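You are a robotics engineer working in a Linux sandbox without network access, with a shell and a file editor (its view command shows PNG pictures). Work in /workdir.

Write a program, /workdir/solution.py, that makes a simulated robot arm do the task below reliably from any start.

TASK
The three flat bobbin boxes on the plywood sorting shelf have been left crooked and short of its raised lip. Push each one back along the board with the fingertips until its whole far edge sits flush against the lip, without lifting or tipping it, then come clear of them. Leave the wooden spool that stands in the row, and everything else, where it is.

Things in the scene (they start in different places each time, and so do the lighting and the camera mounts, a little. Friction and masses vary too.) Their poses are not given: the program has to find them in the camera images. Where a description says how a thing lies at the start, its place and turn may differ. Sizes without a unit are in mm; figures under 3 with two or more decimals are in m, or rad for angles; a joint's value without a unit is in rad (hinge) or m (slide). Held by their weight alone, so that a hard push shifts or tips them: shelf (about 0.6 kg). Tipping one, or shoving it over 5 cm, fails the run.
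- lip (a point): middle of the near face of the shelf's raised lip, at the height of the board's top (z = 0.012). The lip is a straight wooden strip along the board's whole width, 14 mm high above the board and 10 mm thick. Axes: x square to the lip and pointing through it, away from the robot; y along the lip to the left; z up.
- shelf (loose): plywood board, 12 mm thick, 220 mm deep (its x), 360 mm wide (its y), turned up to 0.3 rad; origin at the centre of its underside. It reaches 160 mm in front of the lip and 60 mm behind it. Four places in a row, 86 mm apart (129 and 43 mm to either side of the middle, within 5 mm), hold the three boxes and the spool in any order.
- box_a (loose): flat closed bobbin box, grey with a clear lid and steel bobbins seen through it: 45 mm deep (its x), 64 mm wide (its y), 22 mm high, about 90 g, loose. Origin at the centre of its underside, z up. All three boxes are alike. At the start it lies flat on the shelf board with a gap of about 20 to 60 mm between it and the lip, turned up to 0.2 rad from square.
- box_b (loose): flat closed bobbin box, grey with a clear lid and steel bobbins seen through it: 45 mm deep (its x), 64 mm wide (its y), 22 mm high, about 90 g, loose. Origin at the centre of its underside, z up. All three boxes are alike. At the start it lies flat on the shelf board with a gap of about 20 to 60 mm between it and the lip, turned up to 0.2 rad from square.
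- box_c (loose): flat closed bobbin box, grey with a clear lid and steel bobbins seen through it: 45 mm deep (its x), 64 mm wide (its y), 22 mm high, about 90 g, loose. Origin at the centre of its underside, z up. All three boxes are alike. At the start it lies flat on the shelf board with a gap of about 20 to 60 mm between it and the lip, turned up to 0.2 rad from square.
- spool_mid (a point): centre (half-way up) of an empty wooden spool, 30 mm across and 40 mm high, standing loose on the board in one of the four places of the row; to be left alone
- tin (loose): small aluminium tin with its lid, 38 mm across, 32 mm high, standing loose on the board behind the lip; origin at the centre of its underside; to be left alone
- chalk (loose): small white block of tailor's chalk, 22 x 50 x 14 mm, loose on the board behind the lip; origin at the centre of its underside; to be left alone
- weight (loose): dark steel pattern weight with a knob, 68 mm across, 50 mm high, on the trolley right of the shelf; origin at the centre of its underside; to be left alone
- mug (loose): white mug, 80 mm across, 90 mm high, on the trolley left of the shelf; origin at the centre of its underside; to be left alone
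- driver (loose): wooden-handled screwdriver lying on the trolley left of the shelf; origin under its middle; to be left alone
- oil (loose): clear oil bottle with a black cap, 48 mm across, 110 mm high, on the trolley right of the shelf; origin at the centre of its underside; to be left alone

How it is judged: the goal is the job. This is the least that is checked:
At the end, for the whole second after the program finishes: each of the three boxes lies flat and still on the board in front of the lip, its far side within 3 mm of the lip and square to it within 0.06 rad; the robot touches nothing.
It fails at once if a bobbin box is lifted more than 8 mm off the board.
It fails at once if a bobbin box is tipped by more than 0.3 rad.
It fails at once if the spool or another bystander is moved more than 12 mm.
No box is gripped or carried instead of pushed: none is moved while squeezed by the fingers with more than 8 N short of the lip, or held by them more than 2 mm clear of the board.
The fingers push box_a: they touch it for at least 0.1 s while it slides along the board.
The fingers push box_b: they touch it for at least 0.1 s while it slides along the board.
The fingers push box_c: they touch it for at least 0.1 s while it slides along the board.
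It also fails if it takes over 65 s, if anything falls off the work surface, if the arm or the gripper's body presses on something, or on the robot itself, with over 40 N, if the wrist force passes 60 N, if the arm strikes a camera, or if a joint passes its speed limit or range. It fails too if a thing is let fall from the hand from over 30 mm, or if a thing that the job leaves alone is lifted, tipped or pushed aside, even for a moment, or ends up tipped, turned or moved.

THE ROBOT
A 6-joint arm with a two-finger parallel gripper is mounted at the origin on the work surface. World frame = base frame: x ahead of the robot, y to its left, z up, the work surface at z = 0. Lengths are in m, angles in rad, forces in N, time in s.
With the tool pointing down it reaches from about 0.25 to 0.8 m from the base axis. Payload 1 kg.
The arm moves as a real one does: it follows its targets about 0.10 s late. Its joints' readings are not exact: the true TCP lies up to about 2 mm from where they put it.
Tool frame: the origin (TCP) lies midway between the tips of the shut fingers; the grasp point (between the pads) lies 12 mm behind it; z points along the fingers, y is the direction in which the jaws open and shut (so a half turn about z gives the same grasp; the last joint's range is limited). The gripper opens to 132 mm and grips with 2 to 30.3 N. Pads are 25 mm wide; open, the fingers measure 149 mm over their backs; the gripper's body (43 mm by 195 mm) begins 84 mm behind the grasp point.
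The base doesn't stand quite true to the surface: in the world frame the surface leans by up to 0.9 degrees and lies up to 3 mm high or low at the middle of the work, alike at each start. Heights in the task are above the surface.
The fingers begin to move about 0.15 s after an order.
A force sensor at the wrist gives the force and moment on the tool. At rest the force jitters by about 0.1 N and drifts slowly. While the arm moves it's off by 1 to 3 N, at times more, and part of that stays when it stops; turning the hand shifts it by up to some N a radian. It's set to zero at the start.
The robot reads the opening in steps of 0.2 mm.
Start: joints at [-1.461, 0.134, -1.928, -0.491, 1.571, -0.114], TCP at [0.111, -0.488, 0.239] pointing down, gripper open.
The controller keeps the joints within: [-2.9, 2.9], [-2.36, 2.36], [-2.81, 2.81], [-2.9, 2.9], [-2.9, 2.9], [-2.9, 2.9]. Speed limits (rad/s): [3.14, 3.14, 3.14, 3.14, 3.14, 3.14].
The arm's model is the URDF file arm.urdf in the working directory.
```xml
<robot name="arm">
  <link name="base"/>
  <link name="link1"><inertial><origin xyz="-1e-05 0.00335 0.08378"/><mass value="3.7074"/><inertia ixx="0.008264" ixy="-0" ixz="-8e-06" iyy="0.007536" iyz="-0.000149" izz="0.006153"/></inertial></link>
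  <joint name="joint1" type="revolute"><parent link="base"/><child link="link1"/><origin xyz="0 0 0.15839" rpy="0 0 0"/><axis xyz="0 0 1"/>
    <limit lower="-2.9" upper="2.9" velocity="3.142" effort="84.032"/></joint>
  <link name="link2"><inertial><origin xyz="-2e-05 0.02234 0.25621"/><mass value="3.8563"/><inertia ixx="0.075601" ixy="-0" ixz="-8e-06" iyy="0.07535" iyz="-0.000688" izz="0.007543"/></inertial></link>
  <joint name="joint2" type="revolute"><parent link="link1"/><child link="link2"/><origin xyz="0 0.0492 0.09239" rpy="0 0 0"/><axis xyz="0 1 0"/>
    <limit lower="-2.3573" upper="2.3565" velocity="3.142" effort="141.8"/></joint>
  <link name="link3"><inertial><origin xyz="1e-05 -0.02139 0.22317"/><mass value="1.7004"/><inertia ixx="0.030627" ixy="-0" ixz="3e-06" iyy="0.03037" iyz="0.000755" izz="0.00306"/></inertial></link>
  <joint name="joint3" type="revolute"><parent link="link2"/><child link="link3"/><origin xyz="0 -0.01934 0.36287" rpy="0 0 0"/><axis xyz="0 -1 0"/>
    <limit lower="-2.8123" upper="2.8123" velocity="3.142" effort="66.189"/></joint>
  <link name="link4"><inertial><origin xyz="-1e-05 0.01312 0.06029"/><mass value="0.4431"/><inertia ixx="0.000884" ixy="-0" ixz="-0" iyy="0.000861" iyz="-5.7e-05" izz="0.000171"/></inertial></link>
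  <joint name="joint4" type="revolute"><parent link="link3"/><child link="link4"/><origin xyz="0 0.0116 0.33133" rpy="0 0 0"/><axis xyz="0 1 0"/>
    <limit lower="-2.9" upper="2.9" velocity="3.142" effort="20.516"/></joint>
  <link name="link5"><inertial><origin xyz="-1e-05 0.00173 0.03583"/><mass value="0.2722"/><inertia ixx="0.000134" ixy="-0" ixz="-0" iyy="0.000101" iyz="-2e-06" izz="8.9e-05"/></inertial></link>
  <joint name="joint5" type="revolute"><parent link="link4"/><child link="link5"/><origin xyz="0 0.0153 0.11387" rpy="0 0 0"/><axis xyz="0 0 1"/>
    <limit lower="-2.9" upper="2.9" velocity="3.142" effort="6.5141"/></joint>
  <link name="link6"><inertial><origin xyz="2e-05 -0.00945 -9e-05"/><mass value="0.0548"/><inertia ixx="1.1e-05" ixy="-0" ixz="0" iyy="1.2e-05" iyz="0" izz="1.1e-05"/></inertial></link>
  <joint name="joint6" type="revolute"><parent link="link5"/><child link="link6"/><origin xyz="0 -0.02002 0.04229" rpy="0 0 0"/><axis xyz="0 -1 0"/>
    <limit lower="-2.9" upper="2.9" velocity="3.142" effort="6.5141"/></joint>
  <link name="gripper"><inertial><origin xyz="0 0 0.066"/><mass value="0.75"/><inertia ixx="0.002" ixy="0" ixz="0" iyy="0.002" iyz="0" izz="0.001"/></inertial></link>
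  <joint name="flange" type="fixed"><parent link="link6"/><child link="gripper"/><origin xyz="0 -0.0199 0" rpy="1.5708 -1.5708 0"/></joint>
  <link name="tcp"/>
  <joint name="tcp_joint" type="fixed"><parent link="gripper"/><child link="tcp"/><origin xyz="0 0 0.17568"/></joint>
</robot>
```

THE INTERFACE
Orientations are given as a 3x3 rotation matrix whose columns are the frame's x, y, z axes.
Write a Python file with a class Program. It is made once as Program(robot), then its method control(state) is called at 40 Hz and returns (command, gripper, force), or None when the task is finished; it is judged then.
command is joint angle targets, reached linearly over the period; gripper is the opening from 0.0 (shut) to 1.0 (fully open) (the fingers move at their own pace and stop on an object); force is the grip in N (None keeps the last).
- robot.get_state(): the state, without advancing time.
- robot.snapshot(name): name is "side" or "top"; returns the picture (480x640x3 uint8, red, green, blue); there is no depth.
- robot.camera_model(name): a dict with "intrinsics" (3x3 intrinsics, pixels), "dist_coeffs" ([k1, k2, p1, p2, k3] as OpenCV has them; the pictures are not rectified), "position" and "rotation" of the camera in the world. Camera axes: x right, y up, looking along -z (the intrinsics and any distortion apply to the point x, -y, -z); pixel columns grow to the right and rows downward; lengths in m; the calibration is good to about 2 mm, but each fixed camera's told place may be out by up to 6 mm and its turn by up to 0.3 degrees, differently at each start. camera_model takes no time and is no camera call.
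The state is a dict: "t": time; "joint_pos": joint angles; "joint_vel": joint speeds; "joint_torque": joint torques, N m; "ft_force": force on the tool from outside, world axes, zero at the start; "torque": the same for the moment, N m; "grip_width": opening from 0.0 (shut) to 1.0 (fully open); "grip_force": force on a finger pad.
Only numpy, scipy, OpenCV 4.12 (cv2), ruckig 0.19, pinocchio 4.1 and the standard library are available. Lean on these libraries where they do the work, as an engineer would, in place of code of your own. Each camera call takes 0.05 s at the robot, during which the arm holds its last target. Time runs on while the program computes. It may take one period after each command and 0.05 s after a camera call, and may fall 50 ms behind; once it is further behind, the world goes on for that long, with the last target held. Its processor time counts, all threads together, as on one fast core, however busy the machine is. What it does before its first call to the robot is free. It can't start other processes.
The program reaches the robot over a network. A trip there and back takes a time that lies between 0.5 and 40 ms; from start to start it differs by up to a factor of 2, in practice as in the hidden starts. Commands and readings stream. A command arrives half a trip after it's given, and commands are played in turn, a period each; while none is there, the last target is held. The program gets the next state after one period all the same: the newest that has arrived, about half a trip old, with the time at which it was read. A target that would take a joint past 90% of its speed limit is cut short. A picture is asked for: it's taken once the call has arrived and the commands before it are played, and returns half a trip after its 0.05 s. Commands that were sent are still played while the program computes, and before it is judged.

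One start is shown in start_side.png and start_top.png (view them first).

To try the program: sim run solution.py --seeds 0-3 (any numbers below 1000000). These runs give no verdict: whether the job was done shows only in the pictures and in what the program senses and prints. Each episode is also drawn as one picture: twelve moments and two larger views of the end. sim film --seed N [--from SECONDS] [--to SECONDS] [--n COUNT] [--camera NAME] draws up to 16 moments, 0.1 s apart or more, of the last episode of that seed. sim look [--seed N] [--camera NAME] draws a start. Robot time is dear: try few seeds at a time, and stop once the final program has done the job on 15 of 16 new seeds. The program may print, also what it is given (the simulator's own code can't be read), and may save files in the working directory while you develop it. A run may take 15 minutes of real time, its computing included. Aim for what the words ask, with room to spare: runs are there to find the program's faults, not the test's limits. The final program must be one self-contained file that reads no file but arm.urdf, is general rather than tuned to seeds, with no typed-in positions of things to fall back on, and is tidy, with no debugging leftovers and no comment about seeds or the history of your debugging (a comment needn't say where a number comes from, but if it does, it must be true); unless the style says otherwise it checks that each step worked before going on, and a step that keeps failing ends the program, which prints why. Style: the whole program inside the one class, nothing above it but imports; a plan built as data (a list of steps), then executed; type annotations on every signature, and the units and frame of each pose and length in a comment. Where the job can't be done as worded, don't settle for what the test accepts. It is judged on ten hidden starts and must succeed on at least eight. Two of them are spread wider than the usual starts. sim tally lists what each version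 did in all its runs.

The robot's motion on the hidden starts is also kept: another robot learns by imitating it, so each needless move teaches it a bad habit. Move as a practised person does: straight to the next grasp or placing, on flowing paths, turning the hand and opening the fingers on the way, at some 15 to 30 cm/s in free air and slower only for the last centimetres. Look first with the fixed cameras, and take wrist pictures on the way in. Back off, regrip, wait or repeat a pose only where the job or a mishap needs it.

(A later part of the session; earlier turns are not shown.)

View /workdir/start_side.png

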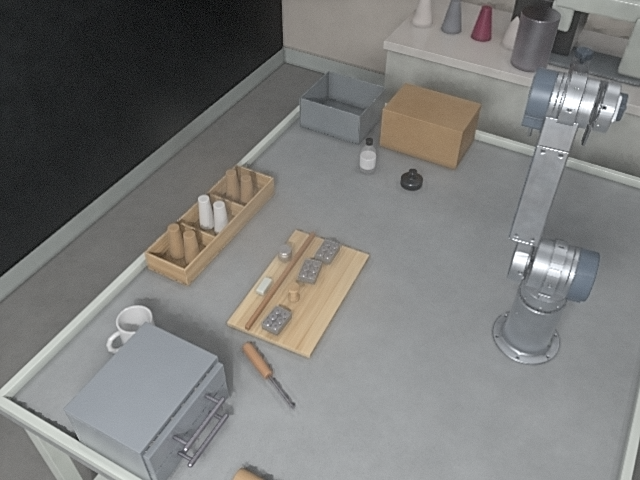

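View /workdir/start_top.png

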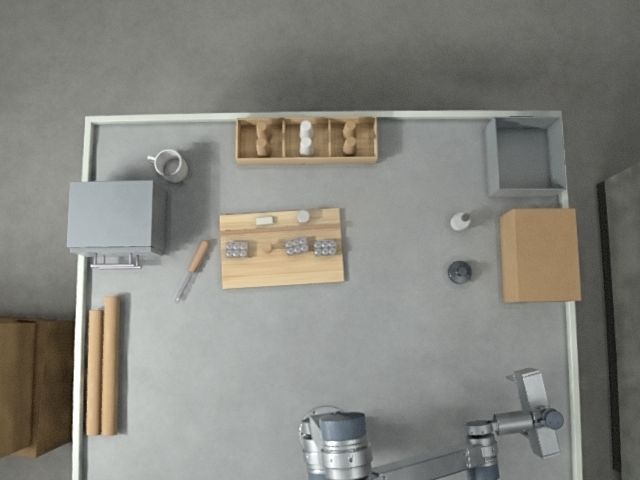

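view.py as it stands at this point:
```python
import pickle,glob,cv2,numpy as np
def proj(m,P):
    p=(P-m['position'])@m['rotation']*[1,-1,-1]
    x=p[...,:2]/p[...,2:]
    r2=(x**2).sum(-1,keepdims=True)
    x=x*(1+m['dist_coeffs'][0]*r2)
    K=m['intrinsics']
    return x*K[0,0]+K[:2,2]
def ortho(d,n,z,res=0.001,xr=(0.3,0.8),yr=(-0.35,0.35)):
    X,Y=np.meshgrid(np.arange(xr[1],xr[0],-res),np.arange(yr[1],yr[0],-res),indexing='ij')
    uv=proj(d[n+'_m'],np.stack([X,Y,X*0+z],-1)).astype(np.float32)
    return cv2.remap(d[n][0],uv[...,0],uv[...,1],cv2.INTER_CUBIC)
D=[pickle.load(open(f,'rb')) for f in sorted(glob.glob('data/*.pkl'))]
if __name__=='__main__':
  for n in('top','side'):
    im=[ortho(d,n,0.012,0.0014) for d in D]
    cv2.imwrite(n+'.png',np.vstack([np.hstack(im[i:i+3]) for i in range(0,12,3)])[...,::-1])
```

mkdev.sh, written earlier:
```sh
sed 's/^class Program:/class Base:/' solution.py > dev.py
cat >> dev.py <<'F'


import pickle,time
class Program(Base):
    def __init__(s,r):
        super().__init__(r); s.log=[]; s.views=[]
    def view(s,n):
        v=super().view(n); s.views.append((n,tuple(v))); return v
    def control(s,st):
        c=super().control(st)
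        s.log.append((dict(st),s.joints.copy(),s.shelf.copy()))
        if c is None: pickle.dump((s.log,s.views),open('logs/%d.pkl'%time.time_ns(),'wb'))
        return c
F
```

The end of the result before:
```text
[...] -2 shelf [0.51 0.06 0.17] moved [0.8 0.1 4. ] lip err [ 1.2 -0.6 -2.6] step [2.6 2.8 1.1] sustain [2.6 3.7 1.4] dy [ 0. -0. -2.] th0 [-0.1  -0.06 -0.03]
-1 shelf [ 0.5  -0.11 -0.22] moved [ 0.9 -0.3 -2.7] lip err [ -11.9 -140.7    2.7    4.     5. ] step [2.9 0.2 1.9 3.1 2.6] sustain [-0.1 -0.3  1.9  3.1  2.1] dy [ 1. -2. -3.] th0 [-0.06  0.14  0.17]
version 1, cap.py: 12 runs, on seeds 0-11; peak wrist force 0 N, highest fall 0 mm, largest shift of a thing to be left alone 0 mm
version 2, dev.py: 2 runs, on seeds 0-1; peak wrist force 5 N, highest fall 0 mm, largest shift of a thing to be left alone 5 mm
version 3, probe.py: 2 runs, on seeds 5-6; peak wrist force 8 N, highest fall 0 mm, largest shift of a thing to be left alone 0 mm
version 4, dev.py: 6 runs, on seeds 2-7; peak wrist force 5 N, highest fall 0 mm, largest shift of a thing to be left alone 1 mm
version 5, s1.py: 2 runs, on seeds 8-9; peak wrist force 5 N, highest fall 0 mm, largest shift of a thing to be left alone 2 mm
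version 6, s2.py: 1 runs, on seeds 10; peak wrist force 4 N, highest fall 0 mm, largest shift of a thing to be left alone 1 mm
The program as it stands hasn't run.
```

```bash
cd /workdir; cat > ext.py <<'E'
from view import D
from solution import Program
import numpy as np,itertools,io,contextlib
np.set_printoptions(precision=2,suppress=True)
for x,y,a in itertools.product((0.39,0.64),(-0.25,0.22),(-0.42,0.42)):
    p=Program(None); st=dict(D[0]['st']); p.joints=st['joint_pos']; p.shelf_from_top=np.array([x,y,a])
    p.plan.clear(); p.plan.extend(p.plan_round([np.array([-0.045,yy,0.3]) for yy in(-0.129,0.043,0.129)])[:-1])
    Q=[];o=io.StringIO()
    with contextlib.redirect_stdout(o):
        while (c:=p.control(st)): st['joint_pos']=c[0]; Q.append(c[0])
    Q=np.array(Q); print(x,y,a,np.abs(np.diff(Q,axis=0)).max()*40,np.abs(Q).max(0),o.getvalue().splitlines()[-1])
E
python ext.py; awk 'length>105' solution.py; sed -n 1,235p solution.py
```

```text
0.39 -0.25 -0.42 1.3049232429015845 [1.46 0.64 2.62 1.56 1.57 0.68] Done: all three boxes are flush against the lip.
0.39 -0.25 0.42 1.67068687742288 [1.46 0.74 2.73 1.68 1.57 1.42] Done: all three boxes are flush against the lip.
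0.39 0.22 -0.42 2.369669037644959 [1.46 0.94 2.81 1.19 1.57 0.77] Stopped at step 'push': the point [-0.12 -0.14  0.08] of the shelf is out of reach.
0.39 0.22 0.42 1.4948917700298647 [1.46 0.62 2.66 1.6  1.57 0.55] Done: all three boxes are flush against the lip.
0.64 -0.25 -0.42 1.042755858953761 [1.46 0.99 1.99 1.04 1.57 0.28] Done: all three boxes are flush against the lip.
0.64 -0.25 0.42 0.9124287341404003 [1.46 1.18 2.07 1.12 1.57 1.12] Done: all three boxes are flush against the lip.
0.64 0.22 -0.42 0.8665051840703963 [1.46 1.14 2.42 1.16 1.57 0.94] Done: all three boxes are flush against the lip.
0.64 0.22 0.42 1.0000546094086094 [1.46 0.97 2.24 1.06 1.57 0.43] Done: all three boxes are flush against the lip.
                                     self.BOARD_TOP + self.BOX_HEIGHT / 2, np.array([0.056, 0.020]), [0.0])
from collections import deque
from operator import itemgetter
from typing import Any, Generator, NamedTuple, Optional

import cv2
import numpy as np
import pinocchio as pin
from scipy.interpolate import BSpline
from scipy.ndimage import convolve1d
from scipy.signal.windows import hann
from scipy.stats import theilslopes


class Program:
    """Push the three bobbin boxes flush against the shelf's lip.

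    The fixed cameras find the shelf and the boxes. Two fingertips, held a little apart
    and in line with the lip, square each box as they push it; the wrist force tells when
    it has arrived. A last picture checks the result.

    Lengths are in m, angles in rad, forces in N, times in s.
    World frame: the robot's base. Shelf frame: origin at the centre of the board's
    underside, x through the lip, y along it to the left, z up.
    A "pose" is planar, (x, y, yaw); a "point" is (x, y, z).
    """

    class Step(NamedTuple):
        action: str                         # "look", "push", "withdraw" or "inspect"
        box: Optional[np.ndarray] = None    # pose of the box to push, m and rad, shelf frame
        lane: float = 0.0                   # x at which the TCP comes round to it, m, shelf frame

    class Seating(NamedTuple):
        doubt: float                        # m, along the shelf's x, about where the lip is
        speed: float                        # m/s, within that distance of it

    class View(NamedTuple):
        camera: dict
        warmth: np.ndarray                  # red less blue
        wood: np.ndarray                    # high on wood, lit or shaded; low on anything grey
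        brightness: np.ndarray              # logarithmic, so that glints count for little

    class Failure(Exception):
        """A step that did not work, with the reason."""

    Commands = Generator[np.ndarray, None, None]    # joint targets, rad, one per period

    PERIOD = 0.025                          # s

    # The scene, m, shelf frame.
    BOARD = np.array([0.220, 0.360])        # depth, width
    BOARD_TOP = 0.012
    LIP_X = 0.050                           # near face of the lip
    PLACES = (-0.129, -0.043, 0.043, 0.129)  # y of the places in the row
    ROW_X = -0.020                          # middle of the band in which the row is sought
    SPOOL_FRONT = -0.055                    # x in front of which the spool is not expected
    BOX = np.array([0.045, 0.064])          # depth, width
    BOX_HEIGHT = 0.022
    BOBBIN_PITCH = (0.021, 0.0205)          # along the box's x and y
    BOBBIN_RING = (0.0065, 0.002)           # radius and half width of a bobbin's bright ring
    BOBBIN_TOP = 0.032
    COLOUR_BLEED = 0.0015                   # the wood's colour shows this far beyond its edge

    # The hand, m; heights are those of the TCP in the shelf frame.
    OPENING = 0.028 / 0.132                 # share of the full opening
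    GRIP_FORCE = 10.0                       # N
    FINGER_FRONT = 0.0125                   # from the TCP to the fingers' leading edges
    PUSH_Z = BOARD_TOP + 0.009
    REACH_Z = 0.19                          # the reach to the shelf arches towards this height
    PARK_Z = 0.130                          # height at which the hand ends
    PARK_BACK = 0.140                       # how far it draws back from the row for that
    MIN_RADIUS = 0.290                      # ... but no nearer than this to the base's axis
    LANE_MARGIN = 0.030                     # kept from the row while crossing in front of it
    RUN_UP = 0.010                          # straight run before the fingers meet a box
    FLUSH_X = LIP_X - BOX[0] - FINGER_FRONT  # x of the TCP with a box against the lip

    FREE_SPEED = 0.28                       # m/s
    CROSS_SPEED = 0.18                      # m/s, from one box round to the next
    PUSH_SPEED = 0.065                      # m/s
    BLEND = 0.35                            # s over which a change of velocity is spread

    # The shelf slides under a few newtons and the arm stops late, so the lip is met slowly.
    SEEN = Seating(doubt=0.014, speed=0.011)  # while only the cameras have placed the lip
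    FELT = Seating(doubt=0.004, speed=0.007)  # once it has been touched
    LIP_FORCE = (2.2, 1.05)                 # N, rise that marks the lip at pushing and seating speed
    BUMP_FORCE = 15.0                       # N, change that marks a collision

    GAP_LIMIT = 0.002                       # m, between a finished box and the lip
    SKEW_LIMIT = 0.04                       # rad
    ROUNDS = 3                              # of looking, or of pushing, before giving up

    def __init__(self, robot: Any) -> None:
        cv2.setNumThreads(1)
        self.model = pin.buildModelFromUrdf("arm.urdf")
        self.data = self.model.createData()
        self.tcp = self.model.getFrameId("tcp")
        self.robot = robot
        self.state: dict = {}
        self.joints = np.zeros(6)           # last target, rad
        self.opening = 1.0                  # share of the full opening
        self.shelf = np.zeros(3)            # pose, m and rad, world frame: best estimate
        self.shelf_from_top = np.zeros(3)   # the same as the top camera alone sees it
        self.top_error = np.zeros(3)        # that camera's pose less the mean of both cameras'
        self.seating = self.SEEN
        self.rounds = 0
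        self.plan = deque([self.Step("look")])
        self.commands = self.execute()

    def control(self, state: dict) -> Optional[tuple[np.ndarray, float, float]]:
        self.state = state
        try:
            return next(self.commands), self.opening, self.GRIP_FORCE
        except StopIteration:
            return None

    # ---------------------------------------------------------------- plan

    def execute(self) -> Commands:
        self.joints = np.array(self.state["joint_pos"])
        try:
            while self.plan:
                step = self.plan.popleft()
                yield from getattr(self, step.action)(step)
            print("Done: all three boxes are flush against the lip.")
        except self.Failure as failure:
            print(f"Stopped at step '{step.action}': {failure}.")

    def plan_round(self, boxes: list[np.ndarray]) -> list[Step]:
        """Steps that push `boxes` (poses, m and rad, shelf frame) home, nearest end first."""
        self.rounds += 1
        self.shelf, self.seating = self.shelf_from_top - self.top_error, self.SEEN
        hand_y = self.hand(self.joints)[0][1]
        if abs(boxes[-1][1] - hand_y) < abs(boxes[0][1] - hand_y):
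            boxes = boxes[::-1]
        pitch = self.PLACES[1] - self.PLACES[0]
        steps = []
        for before, box in zip([boxes[0], *boxes], boxes):
            front = self.front_of(box)
            if abs(box[1] - before[1]) > 1.5 * pitch:
                front = min(front, self.SPOOL_FRONT)
            steps.append(self.Step("push", box, front - self.FINGER_FRONT - self.LANE_MARGIN))
        return [*steps, self.Step("withdraw"), self.Step("inspect")]

    def front_of(self, box: np.ndarray) -> float:
        """x of the corner nearest the robot of a box at pose `box`; m, shelf frame."""
        return box[0] - self.BOX @ np.abs([np.cos(box[2]), np.sin(box[2])]) / 2

    # ---------------------------------------------------------------- steps

    def look(self, step: Step) -> Commands:
        """Find the shelf with both cameras, whose errors partly cancel, and plan the pushes."""
        for _ in range(self.ROUNDS):
            top, side = self.view("top"), self.view("side")
            score, rough = self.find_board(top)
            self.shelf_from_top = self.fit_board(top, rough)
            from_side = self.fit_board(side, self.shelf_from_top)
            apart = np.abs(from_side - self.shelf_from_top)
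            boxes = self.find_boxes(top)
            if score > 0.5 and np.all(apart < 0.035) and len(boxes) == 3:
                self.top_error = (self.shelf_from_top - from_side) / 2
                self.plan.extend(self.plan_round(boxes))
                return
            yield self.joints
        raise self.Failure(f"no clear sight of the shelf (match {score:.2f}, cameras apart by "
                           f"{apart.round(3)}, {len(boxes)} boxes found)")

    def push(self, step: Step) -> Commands:
        """Come round behind a box and push it, in one movement, until the lip stops it."""
        # Points are those of the TCP; m, shelf frame.
        box, z = step.box, self.PUSH_Z
        start, yaw = self.hand(self.joints)
        face_y = self.compose(box, [-self.BOX[0] / 2, 0, 0])[1]
        slow_x = self.FLUSH_X - self.seating.doubt
        last_x = self.FLUSH_X + self.seating.doubt + self.GAP_LIMIT
        run_up = [min(self.front_of(box) - self.FINGER_FRONT, slow_x) - self.RUN_UP, face_y, z]
        if start[2] > z + self.BOX_HEIGHT:
            corner, speed = [step.lane, face_y, min(start[2], self.REACH_Z)], self.FREE_SPEED
        else:
            corner, speed = [step.lane, start[1], z], self.CROSS_SPEED
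        curve = self.curve([start, corner, [step.lane, face_y, z], run_up])
        path = self.timed(np.vstack([curve, [slow_x, box[1], z], [last_x, box[1], z]]),
                          np.r_[self.easing(curve, speed), self.PUSH_SPEED, self.seating.speed])
        near = int(np.argmax(np.linalg.norm(path - run_up, axis=1) < 2 * self.LANE_MARGIN))
        behind = int(np.argmin(np.linalg.norm(path - run_up, axis=1)))

        # The sensor's offset wanders, so the lip is told by a rise over the recent readings.
        self.opening = self.OPENING
        backward = -self.shelf_frame().rotation[:, 0]
        resistance: deque = deque(maxlen=24)
        for tick, joints in enumerate(self.follow(path, yaw, near)):
            yield joints
            if tick < behind:
                continue
            x = self.hand(self.state["joint_pos"])[0][0]
            resistance.append(self.state["ft_force"] @ backward)
            limit = np.interp(x - slow_x, [-0.002, 0.002], self.LIP_FORCE, left=np.inf)
            if resistance[-1] - np.median(resistance) > limit:
                self.joints = np.array(self.state["joint_pos"])
                self.shelf = self.compose(self.shelf, [x - self.FLUSH_X, 0, 0])
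                self.seating = self.FELT
                return
        print("The lip was not felt behind a box; the inspection will judge it.")

    def withdraw(self, step: Step) -> Commands:
        """Draw the hand back and up, out of the top camera's view of the row."""
        start, yaw = self.hand(self.joints)     # m and rad, shelf frame
        radius = np.linalg.norm(self.shelf_frame().act(start)[:2])
        back = np.clip(radius - self.MIN_RADIUS, self.LANE_MARGIN, self.PARK_BACK)
        curve = self.curve([start, start - [back / 3, 0, 0], [start[0] - back, start[1], self.PARK_Z]])
        yield from self.follow(self.timed(curve, np.full(len(curve) - 1, self.FREE_SPEED)), yaw, 1)

    def inspect(self, step: Step) -> Commands:
        """Measure each box against the lip, and plan another push for any that is not home."""
        top = self.view("top")
        self.shelf_from_top = self.fit_board(top, self.shelf_from_top)
        boxes = self.find_boxes(top)
        if len(boxes) != 3:
            raise self.Failure(f"only {len(boxes)} boxes can be seen")
        gaps = [self.LIP_X - box[0] - self.BOX[0] / 2 for box in boxes]     # m
        print("Gap and skew of each box:",
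              ", ".join(f"{1000 * gap:.1f} mm {box[2]:.2f} rad" for box, gap in zip(boxes, gaps)))
        short = [box for box, gap in zip(boxes, gaps)
                 if gap > self.GAP_LIMIT or abs(box[2]) > self.SKEW_LIMIT]
        if short and self.rounds == self.ROUNDS:
            raise self.Failure(f"{len(short)} boxes are not flush after {self.rounds} rounds")
        if short:
            self.plan.extend(self.plan_round(short))
        yield self.joints

    # ---------------------------------------------------------------- motion

    @staticmethod
    def curve(controls: list) -> np.ndarray:
        """Points along a quadratic spline with the control points `controls` (m, any frame)."""
        spans = len(controls) - 2
        knots = np.r_[0, 0, np.arange(spans + 1), spans, spans]
```

```bash
cd /workdir; python - <<'E'
s=open('solution.py').read()
a="self.BOARD_TOP + self.BOX_HEIGHT / 2, np.array([0.056, 0.020]), [0.0])"
assert a in s
s=s.replace(a,"self.BOARD_TOP + self.BOX_HEIGHT / 2,\n"+" "*37+"np.array([0.056, 0.020]), [0.0])")
open('solution.py','w').write(s)
E
sim run solution.py --seeds 100-107; sim tally | tail -2
```

```text
seed 100: ran (13.11 s, 0.58 s of it while the program computed)
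  peaks (forces smoothed over 0.04 s; joint_speed as a share of its limit): {'wrist_N': 2.8, 'joint_speed': 0.26}
  printed:
    Gap and skew of each box: 0.5 mm 0.00 rad, 1.0 mm 0.01 rad, 1.0 mm 0.00 rad
    Done: all three boxes are flush against the lip.
seed 101: ran (12.27 s, 0.31 s of it while the program computed)
  peaks (forces smoothed over 0.04 s; joint_speed as a share of its limit): {'wrist_N': 2.92, 'joint_speed': 0.28}
  printed:
    Gap and skew of each box: -0.0 mm 0.00 rad, -0.4 mm 0.00 rad, -0.1 mm -0.01 rad
    Done: all three boxes are flush against the lip.
seed 102: ran (12.4 s, 0.41 s of it while the program computed)
  peaks (forces smoothed over 0.04 s; joint_speed as a share of its limit): {'wrist_N': 3.43, 'joint_speed': 0.28}
  printed:
    Gap and skew of each box: 0.5 mm 0.00 rad, 0.5 mm -0.01 rad, -0.1 mm -0.01 rad
    Done: all three boxes are flush against the lip.
seed 103: ran (12.49 s, 0.27 s of it while the program computed)
  peaks (forces smoothed over 0.04 s; joint_speed as a share of its limit): {'wrist_N': 5.02, 'joint_speed': 0.45}
  printed:
    Gap and skew of each box: -0.5 mm 0.00 rad, -0.5 mm 0.00 rad, -0.6 mm -0.01 rad
    Done: all three boxes are flush against the lip.
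seed 104: ran (13.73 s, 0.4 s of it while the program computed)
  peaks (forces smoothed over 0.04 s; joint_speed as a share of its limit): {'wrist_N': 4.27, 'joint_speed': 0.36}
  printed:
    Gap and skew of each box: 0.0 mm 0.00 rad, -0.0 mm -0.01 rad, -0.5 mm -0.01 rad
    Done: all three boxes are flush against the lip.
seed 105: ran (13.09 s, 0.4 s of it while the program computed)
  peaks (forces smoothed over 0.04 s; joint_speed as a share of its limit): {'wrist_N': 3.3, 'joint_speed': 0.27}
  printed:
    Gap and skew of each box: -0.0 mm 0.00 rad, 0.5 mm -0.01 rad, -0.5 mm -0.01 rad
    Done: all three boxes are flush against the lip.
seed 106: ran (12.72 s, 0.38 s of it while the program computed)
  peaks (forces smoothed over 0.04 s; joint_speed as a share of its limit): {'wrist_N': 4.09, 'joint_speed': 0.31}
  printed:
    Gap and skew of each box: -0.0 mm -0.01 rad, -0.6 mm -0.01 rad, -1.0 mm -0.01 rad
    Done: all three boxes are flush against the lip.
seed 107: ran (13.6 s, 0.47 s of it while the program computed)
  peaks (forces smoothed over 0.04 s; joint_speed as a share of its limit): {'wrist_N': 3.29, 'joint_speed': 0.36}
  printed:
    Gap and skew of each box: -0.5 mm 0.00 rad, -0.0 mm -0.01 rad, 0.4 mm -0.01 rad
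    Done: all three boxes are flush against the lip.
seed 100 drawn, picture: /workdir/pics/film_33_100.png
seed 101 drawn, picture: /workdir/pics/film_33_101.png
seed 102 drawn, picture: /workdir/pics/film_33_102.png
seed 103 drawn, picture: /workdir/pics/film_33_103.png
seed 104 drawn, picture: /workdir/pics/film_33_104.png
seed 105 drawn, picture: /workdir/pics/film_33_105.png
seed 106 drawn, picture: /workdir/pics/film_33_106.png
seed 107 drawn, picture: /workdir/pics/film_33_107.png
8 run
version 6, s2.py: 1 runs, on seeds 10; peak wrist force 4 N, highest fall 0 mm, largest shift of a thing to be left alone 1 mm
version 7, solution.py as it stands: 8 runs, on seeds 100-107; peak wrist force 5 N, highest fall 0 mm, largest shift of a thing to be left alone 2 mm
```

```bash
cd /workdir; sim run solution.py --seeds 108-115 | grep -v drawn; sim tally | tail -1; python - <<'E'
import cv2,glob,numpy as np
ims=[cv2.resize(cv2.imread(glob.glob('pics/film_*_%d.png'%s)[0])[820:1010,170:420],None,fx=1.9,fy=1.9,interpolation=cv2.INTER_CUBIC) for s in range(100,116)]
cv2.imwrite('e.png',np.vstack([np.hstack(ims[i:i+4]) for i in range(0,16,4)]))
E
```

View /workdir/e.png

```text
seed 108: ran (12.77 s, 0.25 s of it while the program computed)
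  peaks (forces smoothed over 0.04 s; joint_speed as a share of its limit): {'wrist_N': 3.65, 'joint_speed': 0.34}
  printed:
    Gap and skew of each box: -0.0 mm 0.00 rad, -0.0 mm -0.01 rad, -0.0 mm 0.00 rad
    Done: all three boxes are flush against the lip.
seed 109: ran (12.52 s, 0.3 s of it while the program computed)
  peaks (forces smoothed over 0.04 s; joint_speed as a share of its limit): {'wrist_N': 4.41, 'joint_speed': 0.35}
  printed:
    Gap and skew of each box: -0.5 mm -0.01 rad, -0.5 mm 0.00 rad, -0.5 mm -0.01 rad
    Done: all three boxes are flush against the lip.
seed 110: ran (14.0 s, 0.38 s of it while the program computed)
  peaks (forces smoothed over 0.04 s; joint_speed as a share of its limit): {'wrist_N': 3.42, 'joint_speed': 0.29}
  printed:
    Gap and skew of each box: -0.9 mm 0.00 rad, -0.0 mm 0.00 rad, 0.5 mm -0.01 rad
    Done: all three boxes are flush against the lip.
seed 111: ran (12.86 s, 0.24 s of it while the program computed)
  peaks (forces smoothed over 0.04 s; joint_speed as a share of its limit): {'wrist_N': 3.37, 'joint_speed': 0.28}
  printed:
    Gap and skew of each box: -0.5 mm 0.00 rad, -0.0 mm -0.01 rad, -0.0 mm -0.01 rad
    Done: all three boxes are flush against the lip.
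seed 112: ran (12.9 s, 0.37 s of it while the program computed)
  peaks (forces smoothed over 0.04 s; joint_speed as a share of its limit): {'wrist_N': 5.13, 'joint_speed': 0.31}
  printed:
    Gap and skew of each box: 0.0 mm -0.01 rad, 0.5 mm -0.01 rad, 1.0 mm -0.01 rad
    Done: all three boxes are flush against the lip.
seed 113: ran (13.02 s, 0.45 s of it while the program computed)
  peaks (forces smoothed over 0.04 s; joint_speed as a share of its limit): {'wrist_N': 3.58, 'joint_speed': 0.28}
  printed:
    Gap and skew of each box: -0.1 mm -0.01 rad, -0.0 mm -0.01 rad, -0.0 mm -0.02 rad
    Done: all three boxes are flush against the lip.
seed 114: ran (13.32 s, 0.41 s of it while the program computed)
  peaks (forces smoothed over 0.04 s; joint_speed as a share of its limit): {'wrist_N': 3.36, 'joint_speed': 0.28}
  printed:
    Gap and skew of each box: -0.6 mm 0.00 rad, -0.6 mm 0.00 rad, -0.5 mm -0.01 rad
    Done: all three boxes are flush against the lip.
seed 115: ran (13.61 s, 0.46 s of it while the program computed)
  peaks (forces smoothed over 0.04 s; joint_speed as a share of its limit): {'wrist_N': 3.0, 'joint_speed': 0.29}
  printed:
    Gap and skew of each box: -0.0 mm -0.01 rad, -0.0 mm -0.01 rad, -0.5 mm -0.01 rad
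    Done: all three boxes are flush against the lip.
8 run
version 7, solution.py as it stands: 16 runs, on seeds 100-115; peak wrist force 5 N, highest fall 0 mm, largest shift of a thing to be left alone 2 mm
```

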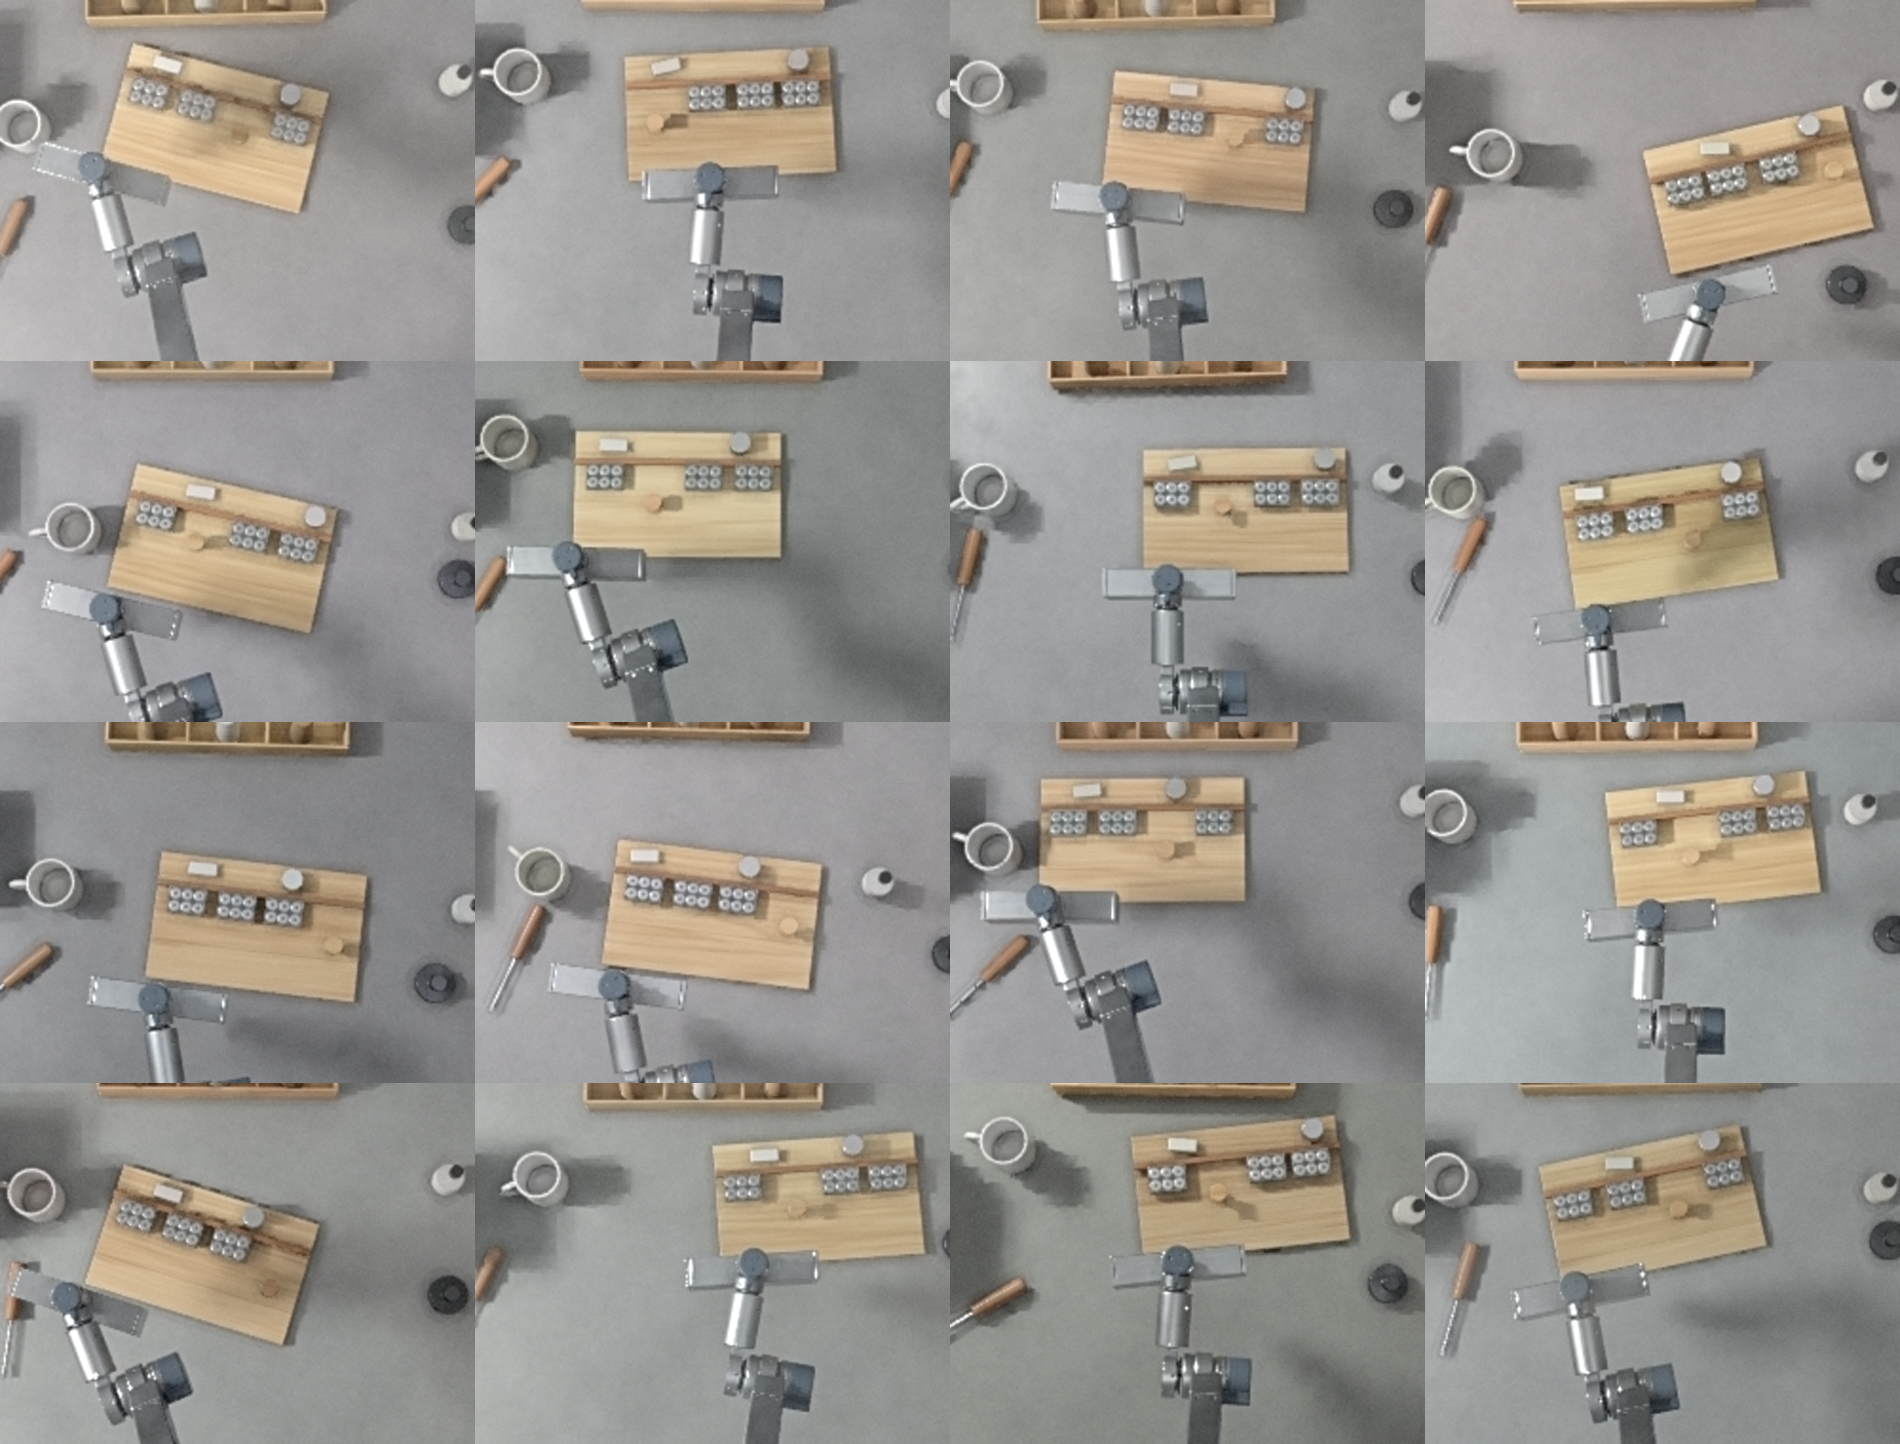

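```bash
cd /workdir; rm -rf cap.py view.py v2.py v3.py per.py off.py dev.py mkdev.sh plot.py ends.py probe.py noise.py sum.py gl.py s1.py s2.py ext.py data logs c.png e.png top.png side.png __pycache__; ls; sim tally | tail -1
```

```text
arm.urdf
pics
solution.py
start_side.png
start_top.png
version 7, solution.py as it stands: 16 runs, on seeds 100-115; peak wrist force 5 N, highest fall 0 mm, largest shift of a thing to be left alone 2 mm
```

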